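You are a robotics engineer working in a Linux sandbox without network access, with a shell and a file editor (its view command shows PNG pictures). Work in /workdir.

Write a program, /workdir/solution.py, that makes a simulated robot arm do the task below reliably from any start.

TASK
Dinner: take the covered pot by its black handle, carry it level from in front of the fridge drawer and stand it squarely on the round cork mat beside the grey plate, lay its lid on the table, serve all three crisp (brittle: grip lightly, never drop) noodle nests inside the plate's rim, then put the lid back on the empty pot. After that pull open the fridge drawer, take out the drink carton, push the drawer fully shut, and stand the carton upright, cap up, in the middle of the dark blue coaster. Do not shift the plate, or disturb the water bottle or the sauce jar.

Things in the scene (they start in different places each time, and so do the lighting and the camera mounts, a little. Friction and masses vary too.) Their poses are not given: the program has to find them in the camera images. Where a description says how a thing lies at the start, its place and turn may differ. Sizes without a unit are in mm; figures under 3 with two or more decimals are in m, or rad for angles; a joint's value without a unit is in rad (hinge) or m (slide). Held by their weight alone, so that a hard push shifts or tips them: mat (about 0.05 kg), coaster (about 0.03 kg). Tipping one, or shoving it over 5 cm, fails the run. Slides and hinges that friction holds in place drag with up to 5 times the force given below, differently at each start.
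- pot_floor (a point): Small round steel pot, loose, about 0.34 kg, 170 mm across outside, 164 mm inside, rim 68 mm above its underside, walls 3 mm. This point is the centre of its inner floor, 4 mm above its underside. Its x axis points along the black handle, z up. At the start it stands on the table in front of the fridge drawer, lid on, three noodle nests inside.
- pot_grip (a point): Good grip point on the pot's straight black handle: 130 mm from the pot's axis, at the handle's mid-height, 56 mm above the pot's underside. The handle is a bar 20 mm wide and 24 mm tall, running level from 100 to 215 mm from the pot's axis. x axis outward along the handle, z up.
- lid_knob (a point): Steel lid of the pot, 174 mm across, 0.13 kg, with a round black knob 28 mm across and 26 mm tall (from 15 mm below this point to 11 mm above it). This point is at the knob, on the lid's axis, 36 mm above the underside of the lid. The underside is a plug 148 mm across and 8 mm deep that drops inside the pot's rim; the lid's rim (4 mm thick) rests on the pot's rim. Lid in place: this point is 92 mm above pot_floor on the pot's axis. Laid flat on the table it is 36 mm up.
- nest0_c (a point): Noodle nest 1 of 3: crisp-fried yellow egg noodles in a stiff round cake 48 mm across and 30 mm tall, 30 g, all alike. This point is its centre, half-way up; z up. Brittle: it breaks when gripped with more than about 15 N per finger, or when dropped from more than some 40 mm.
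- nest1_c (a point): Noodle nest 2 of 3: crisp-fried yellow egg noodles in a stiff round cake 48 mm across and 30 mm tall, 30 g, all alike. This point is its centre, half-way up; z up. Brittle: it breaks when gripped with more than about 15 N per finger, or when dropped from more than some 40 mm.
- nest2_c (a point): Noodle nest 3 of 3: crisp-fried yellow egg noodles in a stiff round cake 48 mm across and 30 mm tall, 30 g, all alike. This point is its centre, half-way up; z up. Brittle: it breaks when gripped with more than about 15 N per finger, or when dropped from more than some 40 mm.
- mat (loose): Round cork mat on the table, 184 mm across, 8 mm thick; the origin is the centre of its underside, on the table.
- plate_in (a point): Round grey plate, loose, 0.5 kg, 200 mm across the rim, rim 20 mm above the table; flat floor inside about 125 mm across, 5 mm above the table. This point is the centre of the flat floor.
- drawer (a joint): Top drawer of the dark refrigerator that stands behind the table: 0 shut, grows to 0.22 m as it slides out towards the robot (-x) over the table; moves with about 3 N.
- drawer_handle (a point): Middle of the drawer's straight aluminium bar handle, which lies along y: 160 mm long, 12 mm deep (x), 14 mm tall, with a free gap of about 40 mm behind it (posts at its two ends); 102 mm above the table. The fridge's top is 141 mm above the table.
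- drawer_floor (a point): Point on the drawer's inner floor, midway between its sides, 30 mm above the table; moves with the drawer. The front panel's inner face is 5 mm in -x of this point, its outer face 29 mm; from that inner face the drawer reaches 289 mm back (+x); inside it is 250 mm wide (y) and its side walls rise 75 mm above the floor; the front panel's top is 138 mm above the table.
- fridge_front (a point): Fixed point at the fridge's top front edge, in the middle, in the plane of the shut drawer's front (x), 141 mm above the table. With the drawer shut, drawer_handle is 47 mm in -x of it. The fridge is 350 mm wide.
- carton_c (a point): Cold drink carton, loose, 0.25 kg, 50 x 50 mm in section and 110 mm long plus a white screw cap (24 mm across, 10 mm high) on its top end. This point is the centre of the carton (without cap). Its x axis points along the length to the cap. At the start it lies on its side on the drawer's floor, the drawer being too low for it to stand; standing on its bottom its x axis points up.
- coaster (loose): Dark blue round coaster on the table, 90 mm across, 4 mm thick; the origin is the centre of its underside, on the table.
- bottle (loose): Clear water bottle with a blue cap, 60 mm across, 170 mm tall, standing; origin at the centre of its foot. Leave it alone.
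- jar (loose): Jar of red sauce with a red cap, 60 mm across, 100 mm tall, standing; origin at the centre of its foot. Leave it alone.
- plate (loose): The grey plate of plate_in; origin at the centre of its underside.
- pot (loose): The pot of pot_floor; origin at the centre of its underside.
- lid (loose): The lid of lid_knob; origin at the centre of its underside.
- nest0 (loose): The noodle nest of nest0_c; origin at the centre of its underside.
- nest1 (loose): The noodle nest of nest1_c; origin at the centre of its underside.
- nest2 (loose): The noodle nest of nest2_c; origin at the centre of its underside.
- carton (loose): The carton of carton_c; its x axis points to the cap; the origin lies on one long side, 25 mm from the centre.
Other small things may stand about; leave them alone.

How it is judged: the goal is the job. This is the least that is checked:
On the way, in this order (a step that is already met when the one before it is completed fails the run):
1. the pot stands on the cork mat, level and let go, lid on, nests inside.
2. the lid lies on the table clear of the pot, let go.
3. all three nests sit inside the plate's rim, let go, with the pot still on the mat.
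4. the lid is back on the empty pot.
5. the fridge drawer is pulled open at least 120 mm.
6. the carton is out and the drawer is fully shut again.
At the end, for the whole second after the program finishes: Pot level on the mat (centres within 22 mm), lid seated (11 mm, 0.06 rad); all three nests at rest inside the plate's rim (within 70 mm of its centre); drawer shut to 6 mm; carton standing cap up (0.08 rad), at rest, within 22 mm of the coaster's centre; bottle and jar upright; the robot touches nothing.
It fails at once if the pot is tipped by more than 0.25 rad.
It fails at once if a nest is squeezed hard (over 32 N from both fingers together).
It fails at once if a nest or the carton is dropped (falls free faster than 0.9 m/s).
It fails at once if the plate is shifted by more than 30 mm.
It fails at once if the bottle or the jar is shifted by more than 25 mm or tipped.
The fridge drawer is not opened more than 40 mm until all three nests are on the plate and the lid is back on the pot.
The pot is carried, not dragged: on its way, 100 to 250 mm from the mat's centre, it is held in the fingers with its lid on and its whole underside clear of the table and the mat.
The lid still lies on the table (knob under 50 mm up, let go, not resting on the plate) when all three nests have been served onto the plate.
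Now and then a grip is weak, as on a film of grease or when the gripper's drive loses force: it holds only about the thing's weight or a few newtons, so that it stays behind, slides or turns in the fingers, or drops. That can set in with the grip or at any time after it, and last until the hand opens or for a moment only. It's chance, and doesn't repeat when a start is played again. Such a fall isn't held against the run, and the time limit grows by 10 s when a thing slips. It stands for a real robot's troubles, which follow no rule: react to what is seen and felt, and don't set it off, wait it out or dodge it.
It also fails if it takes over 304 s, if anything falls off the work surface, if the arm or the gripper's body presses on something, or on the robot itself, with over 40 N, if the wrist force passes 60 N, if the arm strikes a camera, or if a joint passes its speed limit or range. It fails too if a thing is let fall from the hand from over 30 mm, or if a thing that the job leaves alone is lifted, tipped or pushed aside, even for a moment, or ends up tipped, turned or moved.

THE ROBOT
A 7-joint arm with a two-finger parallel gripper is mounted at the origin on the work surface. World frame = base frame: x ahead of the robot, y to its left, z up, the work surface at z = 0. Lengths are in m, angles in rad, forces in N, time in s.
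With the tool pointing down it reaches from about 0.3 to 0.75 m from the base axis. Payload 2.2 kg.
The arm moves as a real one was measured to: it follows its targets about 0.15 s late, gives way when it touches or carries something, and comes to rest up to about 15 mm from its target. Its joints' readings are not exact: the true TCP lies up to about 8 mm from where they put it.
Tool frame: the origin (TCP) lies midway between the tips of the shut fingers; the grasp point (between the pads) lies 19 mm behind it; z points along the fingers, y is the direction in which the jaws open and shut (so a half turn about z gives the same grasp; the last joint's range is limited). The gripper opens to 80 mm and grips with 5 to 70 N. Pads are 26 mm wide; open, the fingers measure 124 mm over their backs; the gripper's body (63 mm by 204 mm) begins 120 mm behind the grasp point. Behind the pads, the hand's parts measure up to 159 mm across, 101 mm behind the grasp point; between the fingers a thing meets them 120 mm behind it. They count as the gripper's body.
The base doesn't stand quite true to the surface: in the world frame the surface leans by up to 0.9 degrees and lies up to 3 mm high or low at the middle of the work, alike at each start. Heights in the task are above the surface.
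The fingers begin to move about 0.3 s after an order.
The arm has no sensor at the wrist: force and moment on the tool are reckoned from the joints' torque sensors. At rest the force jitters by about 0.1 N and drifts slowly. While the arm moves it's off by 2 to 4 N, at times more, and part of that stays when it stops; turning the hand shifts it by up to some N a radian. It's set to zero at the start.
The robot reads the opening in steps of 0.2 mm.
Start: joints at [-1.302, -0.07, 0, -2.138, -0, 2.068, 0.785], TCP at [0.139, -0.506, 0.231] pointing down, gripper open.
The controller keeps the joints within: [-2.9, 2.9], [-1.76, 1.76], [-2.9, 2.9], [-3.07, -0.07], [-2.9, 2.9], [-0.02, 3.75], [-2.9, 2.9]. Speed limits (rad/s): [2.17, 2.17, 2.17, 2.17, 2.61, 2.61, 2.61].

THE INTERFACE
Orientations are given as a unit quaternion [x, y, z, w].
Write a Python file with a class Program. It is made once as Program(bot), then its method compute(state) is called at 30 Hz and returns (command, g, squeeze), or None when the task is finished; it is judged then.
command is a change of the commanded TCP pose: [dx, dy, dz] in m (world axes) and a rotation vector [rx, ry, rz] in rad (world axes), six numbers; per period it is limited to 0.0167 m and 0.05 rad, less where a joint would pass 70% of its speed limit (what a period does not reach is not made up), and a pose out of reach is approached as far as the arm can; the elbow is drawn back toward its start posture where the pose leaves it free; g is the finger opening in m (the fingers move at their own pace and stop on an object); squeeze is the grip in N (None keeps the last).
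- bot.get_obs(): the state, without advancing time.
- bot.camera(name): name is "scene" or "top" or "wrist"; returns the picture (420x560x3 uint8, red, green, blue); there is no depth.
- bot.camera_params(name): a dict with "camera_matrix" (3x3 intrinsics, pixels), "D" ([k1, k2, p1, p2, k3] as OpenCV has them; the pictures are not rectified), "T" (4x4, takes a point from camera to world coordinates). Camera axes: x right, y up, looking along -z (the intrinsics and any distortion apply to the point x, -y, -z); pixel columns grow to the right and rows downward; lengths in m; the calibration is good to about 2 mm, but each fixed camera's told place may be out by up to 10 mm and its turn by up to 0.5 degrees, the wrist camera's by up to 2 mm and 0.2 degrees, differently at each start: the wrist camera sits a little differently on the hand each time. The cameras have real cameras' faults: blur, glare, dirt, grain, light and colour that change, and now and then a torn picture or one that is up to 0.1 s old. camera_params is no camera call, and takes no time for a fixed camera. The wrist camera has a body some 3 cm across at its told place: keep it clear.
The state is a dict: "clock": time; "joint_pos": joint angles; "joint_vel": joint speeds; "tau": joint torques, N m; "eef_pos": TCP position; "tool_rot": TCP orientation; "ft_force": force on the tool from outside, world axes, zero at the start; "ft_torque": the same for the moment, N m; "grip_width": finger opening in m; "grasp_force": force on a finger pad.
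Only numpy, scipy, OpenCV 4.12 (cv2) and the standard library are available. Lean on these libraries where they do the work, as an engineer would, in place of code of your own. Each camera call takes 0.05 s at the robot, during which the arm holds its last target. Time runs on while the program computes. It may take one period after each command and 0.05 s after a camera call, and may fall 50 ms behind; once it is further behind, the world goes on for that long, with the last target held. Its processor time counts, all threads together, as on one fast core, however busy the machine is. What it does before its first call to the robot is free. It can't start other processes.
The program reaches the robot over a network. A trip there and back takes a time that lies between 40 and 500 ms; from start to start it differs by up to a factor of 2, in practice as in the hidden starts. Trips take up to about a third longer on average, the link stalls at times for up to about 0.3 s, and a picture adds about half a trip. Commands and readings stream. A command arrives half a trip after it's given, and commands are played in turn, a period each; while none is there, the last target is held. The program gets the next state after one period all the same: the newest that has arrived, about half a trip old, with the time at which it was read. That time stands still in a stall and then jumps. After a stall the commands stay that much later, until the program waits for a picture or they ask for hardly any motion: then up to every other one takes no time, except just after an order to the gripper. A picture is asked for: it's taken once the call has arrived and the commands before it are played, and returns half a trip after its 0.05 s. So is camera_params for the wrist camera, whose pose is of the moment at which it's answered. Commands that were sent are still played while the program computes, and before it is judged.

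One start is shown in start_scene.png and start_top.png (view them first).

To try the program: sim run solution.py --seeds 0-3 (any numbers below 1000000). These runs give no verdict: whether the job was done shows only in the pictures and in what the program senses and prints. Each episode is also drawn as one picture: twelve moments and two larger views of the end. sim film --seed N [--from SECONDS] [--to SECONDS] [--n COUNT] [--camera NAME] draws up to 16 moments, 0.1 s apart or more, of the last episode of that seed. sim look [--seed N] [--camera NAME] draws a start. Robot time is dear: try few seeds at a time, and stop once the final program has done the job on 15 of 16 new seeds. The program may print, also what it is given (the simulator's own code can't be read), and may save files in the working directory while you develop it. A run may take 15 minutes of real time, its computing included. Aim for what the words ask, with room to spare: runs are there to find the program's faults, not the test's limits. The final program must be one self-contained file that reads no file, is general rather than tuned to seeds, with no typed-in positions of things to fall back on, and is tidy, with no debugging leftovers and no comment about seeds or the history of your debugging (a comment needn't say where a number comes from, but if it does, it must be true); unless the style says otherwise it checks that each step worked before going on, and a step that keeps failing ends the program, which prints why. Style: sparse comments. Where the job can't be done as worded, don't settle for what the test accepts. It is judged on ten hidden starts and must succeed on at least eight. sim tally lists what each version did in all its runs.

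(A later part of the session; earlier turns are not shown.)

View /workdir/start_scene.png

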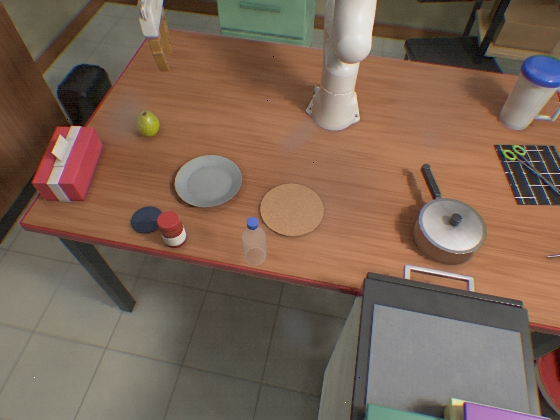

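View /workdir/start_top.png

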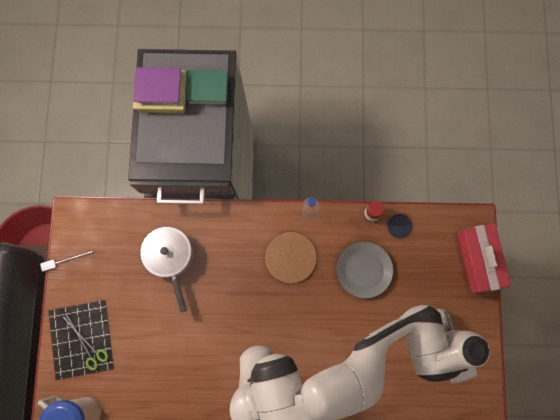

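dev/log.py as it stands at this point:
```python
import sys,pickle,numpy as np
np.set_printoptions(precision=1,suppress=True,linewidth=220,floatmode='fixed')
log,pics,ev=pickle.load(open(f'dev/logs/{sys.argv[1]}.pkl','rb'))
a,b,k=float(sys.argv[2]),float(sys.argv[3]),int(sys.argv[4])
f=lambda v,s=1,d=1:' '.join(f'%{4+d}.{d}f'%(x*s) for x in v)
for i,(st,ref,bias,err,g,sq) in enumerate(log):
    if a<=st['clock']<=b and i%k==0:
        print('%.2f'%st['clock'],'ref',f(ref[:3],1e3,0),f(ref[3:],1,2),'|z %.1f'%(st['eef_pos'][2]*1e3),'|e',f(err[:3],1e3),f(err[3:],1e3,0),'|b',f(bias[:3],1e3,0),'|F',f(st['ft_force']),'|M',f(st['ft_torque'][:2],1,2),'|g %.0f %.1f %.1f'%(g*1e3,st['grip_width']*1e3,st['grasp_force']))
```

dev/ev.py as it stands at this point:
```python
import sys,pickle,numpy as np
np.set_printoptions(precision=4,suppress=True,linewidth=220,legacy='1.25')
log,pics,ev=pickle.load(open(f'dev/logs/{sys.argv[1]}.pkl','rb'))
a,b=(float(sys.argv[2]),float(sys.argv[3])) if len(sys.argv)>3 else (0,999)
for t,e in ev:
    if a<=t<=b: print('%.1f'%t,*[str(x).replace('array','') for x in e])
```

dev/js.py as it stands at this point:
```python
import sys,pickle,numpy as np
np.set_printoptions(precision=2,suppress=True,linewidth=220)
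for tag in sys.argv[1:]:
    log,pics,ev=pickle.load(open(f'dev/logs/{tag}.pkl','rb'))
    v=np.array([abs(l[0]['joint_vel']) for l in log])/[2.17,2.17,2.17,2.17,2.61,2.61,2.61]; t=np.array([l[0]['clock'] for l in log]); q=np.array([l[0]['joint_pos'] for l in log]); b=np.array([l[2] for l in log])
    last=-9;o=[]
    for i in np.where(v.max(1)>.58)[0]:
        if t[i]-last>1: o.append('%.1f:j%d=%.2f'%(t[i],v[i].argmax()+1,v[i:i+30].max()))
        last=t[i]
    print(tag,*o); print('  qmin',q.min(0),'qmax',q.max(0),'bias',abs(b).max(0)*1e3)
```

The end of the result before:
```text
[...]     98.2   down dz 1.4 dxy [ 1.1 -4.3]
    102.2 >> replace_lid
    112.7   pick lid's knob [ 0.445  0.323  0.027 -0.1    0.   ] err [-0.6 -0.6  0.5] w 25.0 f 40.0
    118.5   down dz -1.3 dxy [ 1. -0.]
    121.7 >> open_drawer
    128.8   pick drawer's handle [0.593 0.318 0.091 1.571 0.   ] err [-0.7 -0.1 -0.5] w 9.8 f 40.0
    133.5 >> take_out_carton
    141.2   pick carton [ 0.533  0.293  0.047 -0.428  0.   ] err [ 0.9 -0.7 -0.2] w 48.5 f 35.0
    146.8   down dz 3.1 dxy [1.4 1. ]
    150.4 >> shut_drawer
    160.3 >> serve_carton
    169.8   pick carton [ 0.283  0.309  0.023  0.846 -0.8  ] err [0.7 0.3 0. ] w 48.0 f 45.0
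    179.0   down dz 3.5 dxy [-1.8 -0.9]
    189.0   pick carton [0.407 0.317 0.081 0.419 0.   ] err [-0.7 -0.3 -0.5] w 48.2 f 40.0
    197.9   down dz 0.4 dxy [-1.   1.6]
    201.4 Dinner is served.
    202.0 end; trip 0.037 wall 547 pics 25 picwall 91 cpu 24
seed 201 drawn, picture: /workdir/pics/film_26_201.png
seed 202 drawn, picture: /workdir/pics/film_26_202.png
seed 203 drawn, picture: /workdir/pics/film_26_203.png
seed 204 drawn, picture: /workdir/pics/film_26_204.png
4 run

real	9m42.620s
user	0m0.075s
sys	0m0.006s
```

```bash
cd /workdir && python3 dev/log.py 26410 155 159 2; python3 dev/ev.py 26410 150 170; sim tally | tail -4
```

```bash
cd /workdir && sim film --seed 201 --from 155 --to 170 --n 12; python3 dev/js.py 82358 12351; python3 dev/log.py 82358 16 32 10
```

```text
155.02 ref  289  296   23   0.82  -0.80 |z 22.8 |e   0.3   0.8   0.2   -1    2   -2 |b   -3    3   -0 |F  -0.9  -1.0   1.7 |M   1.25  -1.03 |g 27 76.0 0.0
155.08 ref  289  296   23   0.82  -0.80 |z 22.9 |e   0.3   0.6   0.0   -2    2   -2 |b   -3    3   -0 |F  -0.7  -0.9   2.0 |M   1.28  -1.01 |g 27 76.0 0.0
155.15 ref  289  296   23   0.82  -0.80 |z 23.0 |e   0.3   0.6  -0.0   -2    2   -2 |b   -3    3   -0 |F  -0.8  -0.4   1.9 |M   1.24  -1.03 |g 27 76.0 0.0
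155.22 ref  289  296   23   0.82  -0.80 |z 23.0 |e   0.3   0.5   0.0   -2    2   -2 |b   -3    3   -0 |F  -0.9  -0.6   1.8 |M   1.26  -1.02 |g 27 76.0 0.0
155.28 ref  289  296   23   0.82  -0.80 |z 22.9 |e   0.3   0.6   0.0   -2    2   -2 |b   -3    3   -0 |F  -0.9  -0.7   1.9 |M   1.27  -1.03 |g 27 75.2 0.0
155.35 ref  289  296   23   0.82  -0.80 |z 22.9 |e   0.3   0.6   0.1   -2    2   -2 |b   -3    3   -0 |F  -1.0  -0.7   2.0 |M   1.27  -1.03 |g 27 70.6 0.0
155.42 ref  289  296   23   0.82  -0.80 |z 22.9 |e   0.3   0.6   0.1   -2    2   -2 |b   -3    3   -0 |F  -1.1  -0.7   1.9 |M   1.27  -1.04 |g 27 64.3 0.0
155.48 ref  289  296   23   0.82  -0.80 |z 22.9 |e   0.3   0.6   0.1   -2    2   -2 |b   -3    3   -0 |F  -1.0  -0.7   1.9 |M   1.27  -1.03 |g 27 57.8 0.1
155.55 ref  289  296   23   0.82  -0.80 |z 22.9 |e   0.8   0.2   0.1   -2    2   -1 |b   -3    3   -0 |F  -0.6  -0.5   2.6 |M   1.40  -0.92 |g 27 51.2 0.3
155.62 ref  289  296   23   0.82  -0.80 |z 22.9 |e   0.8   0.2   0.0   -2    2   -1 |b   -3    3   -0 |F  -1.1  -0.8   2.2 |M   1.48  -1.03 |g 27 48.2 44.9
155.68 ref  289  296   23   0.82  -0.80 |z 22.9 |e   0.8   0.1   0.0   -2    2   -1 |b   -3    3   -0 |F  -0.9  -0.9   2.5 |M   1.39  -1.02 |g 27 48.2 44.9
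155.75 ref  289  296   24   0.82  -0.80 |z 22.9 |e   0.8   0.1   0.0   -2    2   -1 |b   -2    3   -0 |F  -0.9  -0.8   2.5 |M   1.41  -1.01 |g 27 48.2 44.9
155.82 ref  289  296   29   0.82  -0.80 |z 22.9 |e   0.8   0.1   0.0   -2    2   -1 |b   -2    3   -0 |F  -1.0  -0.8   2.4 |M   1.41  -1.01 |g 27 48.2 44.9
155.88 ref  289  296   34   0.82  -0.80 |z 22.9 |e   0.8   0.1   0.0   -2    2   -1 |b   -2    3   -0 |F  -1.2  -1.0   1.7 |M   1.48  -1.06 |g 27 48.2 44.9
155.95 ref  289  296   41   0.82  -0.80 |z 23.0 |e   0.6   0.1   1.5   -2    3   -1 |b   -2    3   -0 |F  -0.9  -1.0  -0.3 |M   1.77  -1.39 |g 27 48.2 44.9
156.02 ref  289  296   48   0.82  -0.80 |z 23.8 |e  -0.0  -0.1   4.7   -4    4   -1 |b   -2    3   -0 |F  -2.3  -0.8  -0.2 |M   1.58  -1.39 |g 27 49.0 21.4
156.08 ref  289  296   55   0.82  -0.80 |z 26.2 |e  -1.5  -1.2   8.2   -8    8   -1 |b   -2    3   -0 |F  -1.9  -1.2  -0.4 |M   1.45  -1.27 |g 27 49.1 17.1
156.15 ref  289  296   60   0.82  -0.80 |z 30.5 |e  -3.5  -2.9  10.8  -14   15   -0 |b   -3    3   -0 |F  -1.8  -1.0   1.2 |M   1.67  -1.37 |g 27 49.1 16.9
156.22 ref  289  296   63   0.83  -0.80 |z 36.9 |e  -5.1  -4.3  11.4  -19   20   -1 |b   -3    2   -0 |F  -2.4  -1.4   1.3 |M   1.68  -1.39 |g 27 48.8 16.9
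156.28 ref  289  296   63   0.84  -0.79 |z 44.5 |e  -5.7  -4.9  10.1  -22   23   -1 |b   -4    2   -0 |F  -0.7  -1.5   1.5 |M   1.59  -1.15 |g 27 48.2 16.9
156.35 ref  290  296   63   0.85  -0.79 |z 51.7 |e  -5.6  -4.9   8.1  -23   24   -0 |b   -5    1   -0 |F  -1.5  -2.7   1.3 |M   1.45  -1.28 |g 27 46.7 16.9
156.42 ref  291  296   63   0.86  -0.79 |z 56.7 |e  -4.8  -4.7   6.0  -23   23    2 |b   -6   -0    0 |F  -1.2  -2.8   1.7 |M   1.47  -1.28 |g 27 43.2 16.8
156.48 ref  291  296   63   0.87  -0.78 |z 59.2 |e  -3.3  -4.1   4.0  -22   19    7 |b   -7   -1    1 |F  -0.7  -2.9   4.6 |M   0.83  -0.75 |g 27 34.4 2.3
156.55 ref  292  298   61   0.87  -0.78 |z 60.8 |e  -0.8  -2.9   2.5  -18   10   12 |b   -7   -1    1 |F  -1.3  -2.7   2.4 |M   1.16  -0.85 |g 27 28.8 0.5
156.62 ref  293  300   60   0.87  -0.78 |z 60.6 |e   1.9  -2.7   2.9  -15    2   19 |b   -7   -1    1 |F  -0.9  -3.1   2.1 |M   0.94  -1.05 |g 27 27.5 1.1
156.68 ref  293  300   59   0.87  -0.78 |z 60.1 |e   4.2  -2.4   3.1  -13   -3   21 |b   -7   -1    1 |F  -0.2  -2.9   1.8 |M   0.89  -0.94 |g 27 27.2 1.2
156.75 ref  293  300   59   0.87  -0.78 |z 60.0 |e   5.8  -1.1   1.4  -13   -5   18 |b   -7   -1    1 |F   0.2  -2.8   2.6 |M   0.96  -0.88 |g 27 27.0 1.2
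156.82 ref  293  300   59   0.87  -0.78 |z 60.0 |e   6.9   0.3  -0.5  -13   -5   16 |b   -7   -1    1 |F   0.1  -2.9   2.2 |M   0.91  -0.87 |g 27 27.0 1.2
156.88 ref  293  300   59   0.87  -0.78 |z 60.0 |e   7.0   0.6  -0.8  -14   -5   15 |b   -7   -1    1 |F   0.6  -3.1   2.5 |M   0.96  -0.85 |g 27 27.0 1.2
156.95 ref  293  300   59   0.87  -0.78 |z 60.0 |e   6.9   0.7  -0.8  -14   -5   14 |b   -7   -1    1 |F   0.6  -2.9   2.7 |M   1.00  -0.80 |g 76 27.0 1.1
157.02 ref  293  300   59   0.87  -0.78 |z 60.0 |e   6.7   0.9  -0.8  -14   -5   14 |b   -7   -1    1 |F   0.7  -2.6   2.7 |M   1.00  -0.77 |g 76 27.0 1.0
157.08 ref  293  300   59   0.87  -0.78 |z 60.0 |e   6.7   0.9  -0.8  -14   -6   14 |b   -7   -1    1 |F   0.7  -2.8   2.5 |M   1.01  -0.75 |g 76 27.0 0.9
157.15 ref  293  300   59   0.87  -0.78 |z 60.0 |e   6.7   0.9  -0.8  -14   -6   14 |b   -7   -1    1 |F   0.4  -2.5   2.4 |M   0.99  -0.76 |g 76 27.0 1.0
157.22 ref  293  300   59   0.87  -0.78 |z 60.0 |e   6.7   0.9  -0.8  -14   -6   14 |b   -7   -1    1 |F   0.4  -2.4   2.4 |M   0.98  -0.77 |g 76 27.0 1.0
157.28 ref  293  300   59   0.87  -0.78 |z 60.0 |e   6.7   0.9  -0.8  -14   -5   13 |b   -7   -1    1 |F   0.5  -2.6   2.4 |M   0.98  -0.79 |g 76 27.7 0.8
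157.35 ref  293  300   59   0.87  -0.78 |z 60.0 |e   6.6   1.0  -0.8  -14   -5   13 |b   -7   -1    1 |F   0.9  -2.9   2.8 |M   0.93  -0.93 |g 76 32.5 0.6
157.42 ref  293  300   59   0.87  -0.78 |z 60.0 |e   6.4   1.2  -0.8  -13   -5   13 |b   -7   -1    1 |F   0.8  -2.7   2.7 |M   1.01  -0.88 |g 76 38.6 0.6
157.48 ref  293  300   59   0.87  -0.78 |z 60.0 |e   6.2   1.4  -0.8  -13   -5   13 |b   -7   -1    1 |F   1.0  -2.4   2.4 |M   0.98  -0.89 |g 76 45.1 0.6
157.55 ref  293  300   59   0.87  -0.78 |z 60.0 |e   6.2   1.4  -0.8  -13   -5   13 |b   -7   -1    1 |F   0.9  -2.6   2.4 |M   1.00  -0.88 |g 76 51.8 0.5
157.62 ref  293  300   59   0.87  -0.78 |z 60.0 |e   6.2   1.4  -0.8  -13   -5   13 |b   -7   -1    1 |F   0.7  -2.5   2.4 |M   1.02  -0.91 |g 76 58.6 0.5
157.68 ref  293  300   59   0.87  -0.78 |z 60.0 |e   6.2   1.4  -0.8  -13   -5   13 |b   -7   -1    1 |F   0.7  -2.8   2.2 |M   1.04  -0.91 |g 76 65.1 0.5
157.75 ref  293  300   59   0.87  -0.78 |z 60.0 |e   6.2   1.4  -0.8  -13   -5   12 |b   -7   -1    1 |F   0.6  -2.8   2.3 |M   1.07  -0.92 |g 76 71.8 0.4
157.82 ref  293  300   59   0.87  -0.78 |z 60.0 |e   6.2   1.3  -0.8  -13   -5   12 |b   -6   -0    1 |F   0.4  -2.9   2.0 |M   1.09  -0.91 |g 76 74.9 0.4
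157.88 ref  293  300   61   0.87  -0.78 |z 60.0 |e   6.3   1.3  -0.8  -13   -5   12 |b   -5   -0    0 |F   0.6  -2.8   2.1 |M   1.10  -0.91 |g 76 75.7 0.4
157.95 ref  293  300   64   0.87  -0.78 |z 60.0 |e   6.2   1.4  -0.8  -13   -5   12 |b   -4   -0    0 |F   0.7  -2.7   2.2 |M   1.09  -0.90 |g 76 76.0 0.4
158.02 ref  293  300   68   0.87  -0.78 |z 60.0 |e   6.1   1.5  -0.6  -13   -5   12 |b   -3    0    0 |F   0.8  -2.8   2.1 |M   1.10  -0.88 |g 76 76.0 0.4
158.08 ref  293  300   72   0.87  -0.78 |z 60.1 |e   5.9   1.4   0.8  -13   -4   12 |b   -1    0    0 |F   0.4  -2.9   1.9 |M   1.08  -0.86 |g 76 76.0 0.4
158.15 ref  293  300   77   0.87  -0.78 |z 60.5 |e   5.1   0.7   3.2  -14   -3   11 |b   -0    1    0 |F  -0.5  -2.5   1.0 |M   1.07  -0.85 |g 76 76.0 0.3
158.22 ref  293  300   83   0.87  -0.78 |z 62.0 |e   4.0  -0.4   5.6  -16   -2   11 |b    0    1    0 |F  -1.3  -2.2   1.3 |M   1.34  -1.00 |g 76 76.0 0.0
158.28 ref  293  300   89   0.87  -0.78 |z 64.8 |e   2.8  -1.9   7.5  -16   -1   10 |b    1    0    0 |F  -2.1  -1.1   1.5 |M   1.32  -1.09 |g 76 76.0 0.0
158.35 ref  293  300   94   0.87  -0.78 |z 68.9 |e   1.7  -3.2   8.6  -14   -1   10 |b    1   -0    0 |F  -2.2  -1.0   3.6 |M   1.56  -1.16 |g 76 76.0 0.0
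158.42 ref  293  300   99   0.87  -0.78 |z 74.1 |e   0.8  -4.1   8.9  -13   -2    9 |b    1   -1    1 |F  -1.1  -1.5   3.0 |M   1.54  -1.05 |g 76 76.0 0.0
158.48 ref  293  300  103   0.87  -0.78 |z 79.9 |e   0.1  -4.5   8.7  -11   -4    9 |b    1   -1    1 |F  -0.6  -2.6   2.7 |M   1.57  -0.98 |g 76 76.0 0.0
158.55 ref  293  300  106   0.87  -0.78 |z 85.9 |e  -0.3  -4.5   8.1   -9   -4    8 |b    1   -2    1 |F  -1.6  -2.5   2.3 |M   1.46  -1.05 |g 76 76.0 0.0
158.62 ref  293  300  109   0.87  -0.78 |z 91.5 |e  -0.6  -4.1   7.4   -7   -5    7 |b    1   -3    1 |F   0.5  -2.0   2.6 |M   1.43  -0.88 |g 76 76.0 0.0
158.68 ref  293  300  109   0.87  -0.78 |z 96.4 |e  -0.6  -3.5   6.7   -5   -5    6 |b    1   -3    1 |F  -0.4  -1.4   1.9 |M   1.26  -0.94 |g 76 76.0 0.0
158.75 ref  293  300  112   0.87  -0.78 |z 100.4 |e  -0.6  -2.7   6.1   -4   -4    5 |b    1   -4    1 |F  -1.2  -2.4   2.7 |M   1.45  -0.98 |g 76 76.0 0.0
158.82 ref  293  300  119   0.87  -0.78 |z 103.1 |e  -0.6  -2.1   5.4   -3   -4    4 |b    1   -4    1 |F  -0.7  -1.3   2.8 |M   1.35  -0.93 |g 76 76.0 0.0
158.88 ref  293  300  131   0.87  -0.78 |z 104.7 |e  -0.7  -1.7   4.5   -2   -4    3 |b    1   -5    1 |F  -1.0  -1.6   2.7 |M   1.45  -1.00 |g 76 76.0 0.0
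158.95 ref  293  300  145   0.87  -0.78 |z 106.3 |e  -0.5  -0.9   5.6    1   -4    2 |b    1   -5    1 |F  -0.8  -2.2   1.6 |M   1.55  -1.03 |g 76 76.0 0.0
155.7   pick carton [ 0.289  0.296  0.023  0.82  -0.8  ] err [0.8 0.1 0. ] w 48.2 f 44.9
156.5 serve_carton: the carton slipped out
161.6 find_standing_carton 23 (([0.2927, 0.3003, 0.0029]), 0.14) (([0.3075, 0.3395, 0.0029]), 0.7330382858376184, 0.08522284030914307)
161.6 find_lying_carton 23 (([0.2927, 0.3003, 0.0029]), 0.14) (([0.2745, 0.3307, 0.0029]), 0.7243116395776468, 0.8472157716751099)
167.0   pick carton [ 0.266  0.323  0.023  0.724 -0.8  ] err [ 0.8  0.  -0.3] w 48.0 f 45.0
version 11, dev/dbg.py: 3 runs, on seeds 200-202; peak wrist force 34 N, highest fall 21 mm, largest shift of a thing to be left alone 0 mm
version 12, dev/fA.py: 1 runs, on seeds 121; peak wrist force 30 N, highest fall 69 mm, largest shift of a thing to be left alone 0 mm
version 13, dev/dbg.py: 4 runs, on seeds 201-204; peak wrist force 31 N, highest fall 0 mm, largest shift of a thing to be left alone 1 mm
The program as it stands hasn't run.
```

```text
picture: /workdir/pics/part_0_201.png
82358 4.6:j4=0.67 99.3:j1=0.60
  qmin [-1.3  -0.88 -1.74 -2.89 -0.6   1.41 -1.65] qmax [ 0.92  0.74  0.5  -1.32  0.99  3.07  2.8 ] bias [11.79 14.01 12.46 45.21 46.95 46.59]
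12351 5.2:j4=0.63 91.3:j7=0.63
  qmin [-1.3  -0.89 -0.99 -2.8  -0.5   1.45 -1.83] qmax [ 0.9   0.69  0.48 -1.37  1.    3.05  2.81] bias [10.02 13.32 11.36 43.58 42.37 36.22]
16.31 ref  460  234   39  -0.91   0.00 |z 39.1 |e  -1.2   0.9   0.0    6    6    1 |b    9    4   -2 |F   0.9  -1.5  -0.2 |M  -0.29  -0.20 |g 0 26.4 0.0
16.64 ref  460  234   41  -0.91  -0.00 |z 39.1 |e  -1.9   0.9   0.0    7    8    0 |b    8    4   -2 |F   0.1  -1.4   0.2 |M   0.00  -0.19 |g 0 17.6 70.0
16.98 ref  460  234   56  -0.91  -0.02 |z 39.9 |e  -3.1   0.5   5.8   12   14    1 |b    6    5   -2 |F  -0.8  -2.0  -2.8 |M  -0.37   0.14 |g 0 17.6 70.0
17.31 ref  460  234   72  -0.91  -0.04 |z 48.0 |e  -8.7  -1.5  15.0    7   23   12 |b    0    5   -1 |F   1.1   0.4  -5.4 |M  -0.37  -0.56 |g 0 17.6 70.0
17.64 ref  460  234   75  -0.91  -0.04 |z 64.3 |e  -2.4  -1.2  10.3    4    7    5 |b   -5    3    3 |F   0.1  -2.0  -4.5 |M  -0.93  -0.39 |g 0 17.6 70.0
17.98 ref  460  234   75  -0.91  -0.04 |z 68.9 |e   0.7  -0.1   5.9    2   -4   -0 |b   -5    3   11 |F   0.8  -1.3  -6.0 |M  -0.78  -0.69 |g 0 17.6 70.0
18.31 ref  460  232   75  -0.91  -0.04 |z 76.2 |e   0.6   0.7  -1.4    1   -2   -0 |b   -5    3   12 |F   0.2  -2.4  -5.2 |M  -1.01  -0.52 |g 0 17.6 70.0
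18.64 ref  463  209   75  -0.91  -0.04 |z 76.2 |e  -0.1  -1.5  -1.3    3   -4    0 |b   -5    3   11 |F   0.5  -1.2  -5.2 |M  -0.77  -0.58 |g 0 17.6 70.0
18.98 ref  469  171   76  -0.91  -0.04 |z 74.1 |e  -0.7  -2.0   1.2    7   -9    2 |b   -5    3   11 |F  -0.0   0.2  -4.4 |M  -0.45  -0.39 |g 0 17.6 70.0
19.31 ref  476  125   76  -0.91  -0.04 |z 76.2 |e   0.7  -0.5  -0.2    6  -10    3 |b   -5    3   11 |F  -1.2  -0.2  -5.3 |M  -0.49  -0.19 |g 0 17.6 70.0
19.64 ref  482   82   77  -0.91  -0.04 |z 77.4 |e   2.0   0.6  -0.8    4   -9    3 |b   -4    3   11 |F  -0.0  -1.0  -4.3 |M  -0.75  -0.34 |g 0 17.6 70.0
19.98 ref  488   53   77  -0.89  -0.04 |z 77.9 |e   2.2   1.3  -0.8    2   -6    2 |b   -3    3   11 |F   0.7   0.4  -5.1 |M  -0.38  -0.63 |g 0 17.6 70.0
20.31 ref  493   46   77  -0.85  -0.04 |z 78.4 |e   4.9   1.7  -1.0    0   -3    5 |b    0    4   10 |F  -0.8  -0.6  -4.7 |M  -0.62  -0.23 |g 0 17.6 70.0
20.64 ref  500   48   77  -0.78  -0.04 |z 83.1 |e   3.3   1.3  -5.7   -3   11    8 |b    2    6    7 |F  -0.3   0.1  -3.2 |M  -0.50  -0.23 |g 0 17.6 70.0
20.98 ref  508   50   77  -0.69  -0.04 |z 79.2 |e   2.3  -0.4  -1.8   -2   11   10 |b    3    6    3 |F   0.7  -0.2  -5.0 |M  -0.49  -0.60 |g 0 17.6 70.0
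21.31 ref  517   54   77  -0.58  -0.04 |z 75.4 |e  -1.9  -0.2   1.9   -4   12   15 |b    3    6    4 |F   0.5   0.3  -5.3 |M  -0.34  -0.62 |g 0 17.6 70.0
21.64 ref  525   59   77  -0.45  -0.04 |z 77.4 |e  -2.0  -1.9  -0.1   -9    5   19 |b    3    5    4 |F   0.4  -2.5  -5.2 |M  -0.92  -0.66 |g 0 17.6 70.0
21.98 ref  533   67   77  -0.31  -0.04 |z 77.3 |e  -1.9  -4.4  -0.1  -16    1   25 |b    3    4    4 |F  -1.0   1.0  -3.6 |M  -0.16  -0.22 |g 0 17.6 70.0
22.31 ref  539   75   77  -0.15  -0.04 |z 77.2 |e  -2.2  -4.0  -0.0  -10    1   27 |b    3    2    4 |F  -0.8  -0.7  -5.8 |M  -0.35  -0.45 |g 0 17.6 70.0
22.64 ref  542   85   77   0.01  -0.04 |z 77.0 |e  -2.5  -3.0   0.1   -3    1   27 |b    2    2    4 |F   0.3  -3.1  -4.5 |M  -0.87  -0.67 |g 0 17.6 70.0
22.98 ref  541   95   77   0.19  -0.04 |z 76.7 |e  -1.8  -2.8   0.4   -3   -0   27 |b    1    1    4 |F   0.5  -0.7  -4.1 |M  -0.22  -0.74 |g 0 17.6 70.0
23.31 ref  537  105   77   0.37  -0.04 |z 76.6 |e  -1.5  -2.7   0.4   -4   -2   27 |b   -1    1    5 |F   1.8  -0.5  -4.7 |M  -0.02  -1.07 |g 0 17.6 70.0
23.64 ref  529  113   77   0.55  -0.04 |z 75.4 |e  -3.2  -2.5   1.5   -5   -8   27 |b   -3   -1    5 |F   0.8  -1.4  -7.0 |M   0.05  -0.77 |g 0 17.6 70.0
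23.98 ref  517  120   77   0.74  -0.04 |z 71.3 |e  -1.6  -0.9   5.6   -2  -23   27 |b   -5   -3    9 |F   0.8  -0.5  -5.0 |M   0.14  -0.80 |g 0 17.6 70.0
24.31 ref  503  123   77   0.92  -0.04 |z 78.0 |e   3.0   1.5  -1.2    2  -26   27 |b   -4   -2   11 |F   0.0  -0.9  -4.4 |M   0.16  -0.53 |g 0 17.6 70.0
24.64 ref  486  124   77   1.10  -0.04 |z 77.2 |e   4.1   0.7  -0.5    2  -10   25 |b   -4   -1    9 |F   1.5  -0.0  -5.2 |M   0.48  -0.77 |g 0 17.6 70.0
24.98 ref  468  121   77   1.28  -0.04 |z 75.9 |e   3.8  -0.3   0.7    2   -1   24 |b   -4   -1   10 |F   0.2  -1.7  -5.3 |M   0.15  -0.32 |g 0 17.6 70.0
25.31 ref  450  115   77   1.45  -0.04 |z 76.3 |e   4.2  -0.3   0.2    3   -3   21 |b   -3   -2   10 |F  -0.6  -0.8  -5.0 |M   0.37  -0.04 |g 0 17.6 70.0
25.64 ref  433  106   76   1.60  -0.04 |z 76.0 |e   4.4   0.8   0.5    5   -5   17 |b   -3   -3   10 |F   1.5   0.8  -4.7 |M   0.74  -0.46 |g 0 17.6 70.0
25.98 ref  417   95   76   1.75  -0.04 |z 76.0 |e   4.3   2.5   0.5    5   -5   14 |b   -2   -3   10 |F   2.1  -1.1  -3.4 |M   0.27  -0.64 |g 0 17.6 70.0
26.31 ref  403   84   76   1.88  -0.04 |z 76.1 |e   4.8   3.1   0.3    4   -4   10 |b   -2   -3   10 |F   1.0  -1.0  -5.3 |M   0.34  -0.12 |g 0 17.6 70.0
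26.64 ref  392   72   76   1.99  -0.04 |z 76.1 |e   5.3   3.2   0.2    1   -5    7 |b   -1   -3   10 |F   1.2  -1.1  -4.6 |M   0.27  -0.16 |g 0 17.6 70.0
26.98 ref  382   61   76   2.09  -0.04 |z 76.2 |e   5.0   3.6   0.0    1   -4    3 |b    0   -3   10 |F   1.0  -0.1  -5.1 |M   0.50  -0.01 |g 0 17.6 70.0
27.31 ref  376   52   76   2.16  -0.04 |z 76.4 |e   4.4   3.4  -0.1    1   -3   -2 |b    2   -3   10 |F   1.9  -0.6  -5.3 |M   0.36  -0.16 |g 0 17.6 70.0
27.64 ref  371   46   76   2.21  -0.04 |z 76.5 |e   3.6   2.8  -0.3    0   -3   -8 |b    4   -3   10 |F   1.2  -0.3  -4.2 |M   0.39  -0.03 |g 0 17.6 70.0
27.98 ref  369   43   76   2.23  -0.04 |z 76.7 |e   2.4   1.7  -0.5   -1   -2  -12 |b    6   -2   10 |F   1.9  -0.1  -5.2 |M   0.40  -0.11 |g 0 17.6 70.0
28.31 ref  369   42   76   2.23  -0.04 |z 76.8 |e   1.2   0.6  -0.6   -1   -1  -13 |b    7   -2   10 |F   1.0  -0.4  -4.5 |M   0.31   0.05 |g 0 17.6 70.0
28.64 ref  369   42   67   2.23  -0.01 |z 76.8 |e   0.9   0.7  -2.8    4    5  -12 |b    8   -1    9 |F   0.7  -0.1  -4.6 |M   0.41   0.13 |g 0 17.6 70.0
28.98 ref  369   42   64   2.23   0.00 |z 71.2 |e   2.8   4.7  -6.9   16   16   -5 |b    9    1    7 |F  -0.6  -0.2  -4.2 |M   0.39   0.39 |g 0 17.6 70.0
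29.31 ref  369   42   64   2.23   0.00 |z 66.4 |e   1.6   2.5  -2.2    2    7   -0 |b   12    5    3 |F  -0.5  -0.3  -5.2 |M   0.25   0.40 |g 0 17.6 70.0
29.64 ref  369   42   62   2.23   0.00 |z 63.6 |e  -0.8   1.6   0.5   -2   -0    1 |b   12    6    3 |F  -1.3   0.1  -6.0 |M   0.31   0.64 |g 0 17.6 70.0
29.98 ref  369   42   56   2.23   0.00 |z 60.0 |e  -0.7  -0.4  -0.7   -2   -2    0 |b   11    7    3 |F   0.5  -0.6  -5.3 |M   0.12   0.14 |g 0 17.6 70.0
30.31 ref  369   42   50   2.23   0.00 |z 54.2 |e  -1.1  -1.3  -0.8   -2   -3    0 |b   11    6    3 |F   0.6  -0.4  -2.6 |M   0.03  -0.14 |g 0 17.6 70.0
30.64 ref  369   42   44   2.23   0.00 |z 51.4 |e  -2.9  -1.8  -4.0   -3    3    0 |b    9    5    3 |F  -0.4   0.8  -0.5 |M   0.08  -0.09 |g 0 17.6 70.0
30.98 ref  369   42   38   2.23   0.00 |z 46.6 |e  -1.6  -2.3  -5.2   -3    6   -1 |b    7    3    3 |F  -0.0  -0.2   1.0 |M  -0.13  -0.38 |g 0 17.6 70.0
31.31 ref  369   42   38   2.23   0.00 |z 44.8 |e  -1.9  -1.9  -9.4   -5   10   -1 |b    6    2    3 |F  -2.2  -0.0   7.7 |M   0.07   0.14 |g 0 17.6 70.0
31.64 ref  369   42   38   2.23   0.00 |z 44.9 |e  -1.9  -1.9  -6.5   -5   10   -1 |b    6    2    3 |F  -1.1   0.2   5.3 |M   0.15  -0.20 |g 38 17.6 70.0
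31.98 ref  369   42   38   2.23   0.00 |z 44.1 |e  -1.6  -0.1  -5.7   -4    8   -2 |b    6    2    3 |F   1.7  -1.8   0.6 |M  -0.49  -0.45 |g 38 32.5 0.0
```

```bash
cd /workdir && python3 - <<'EOF'
import pickle,glob,numpy as np
for f in glob.glob('/workdir/dev/logs/*.pkl'):
    log,pics,ev=pickle.load(open(f,'rb'))
    c=np.array([l[0]['clock'] for l in log]); fz=np.array([l[0]['ft_force'][2] for l in log]); z=np.array([l[1][2] for l in log])
    for t,e in ev:
        if len(e)>1 and e[1]=="pot's handle":
            i=np.searchsorted(c,t); un=fz[i-32:i-26].mean()
            j=i+50; k=j
            while k<len(z) and z[k]>z[j]-.006 and log[k][4]<.02: k+=1
            m=un-np.convolve(fz[j:k],np.ones(9)/9,'valid') if k>j+10 else [0]
            print(f[-9:],'%.1f unl %.1f min %.1f med %.1f dur %.1f'%(t,un,np.min(m),np.median(m),c[k]-c[j]))
EOF
```

View /workdir/pics/film_26_204.png

```text
34143.pkl 17.8 unl -1.4 min 4.1 med 5.0 dur 3.7
85821.pkl 16.8 unl 0.6 min 6.1 med 6.8 dur 4.1
29405.pkl 16.3 unl -0.2 min 5.1 med 6.1 dur 5.4
82358.pkl 16.5 unl 0.4 min 4.2 med 5.3 dur 10.4
10589.pkl 17.6 unl 1.2 min 5.7 med 6.5 dur 3.9
26410.pkl 16.1 unl 0.8 min 5.0 med 5.6 dur 3.4
18944.pkl 16.2 unl 0.4 min 3.5 med 5.5 dur 6.4
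54027.pkl 15.6 unl 1.7 min 5.1 med 6.1 dur 8.4
12351.pkl 17.1 unl 0.5 min 5.4 med 6.6 dur 6.1
14341.pkl 16.9 unl -0.6 min 5.6 med 6.3 dur 5.0
25969.pkl 18.5 unl -0.3 min 1.8 med 1.8 dur 0.5
25969.pkl 34.0 unl 1.0 min 4.7 med 5.5 dur 2.4
25969.pkl 48.2 unl 1.6 min 5.8 med 6.6 dur 4.4
/9814.pkl 18.8 unl 0.3 min 1.8 med 3.4 dur 4.0
/9814.pkl 38.4 unl 1.0 min 5.6 med 6.7 dur 2.0
58906.pkl 18.7 unl -0.7 min 3.2 med 4.9 dur 3.7
28329.pkl 18.2 unl 0.4 min 4.8 med 5.6 dur 4.9
```

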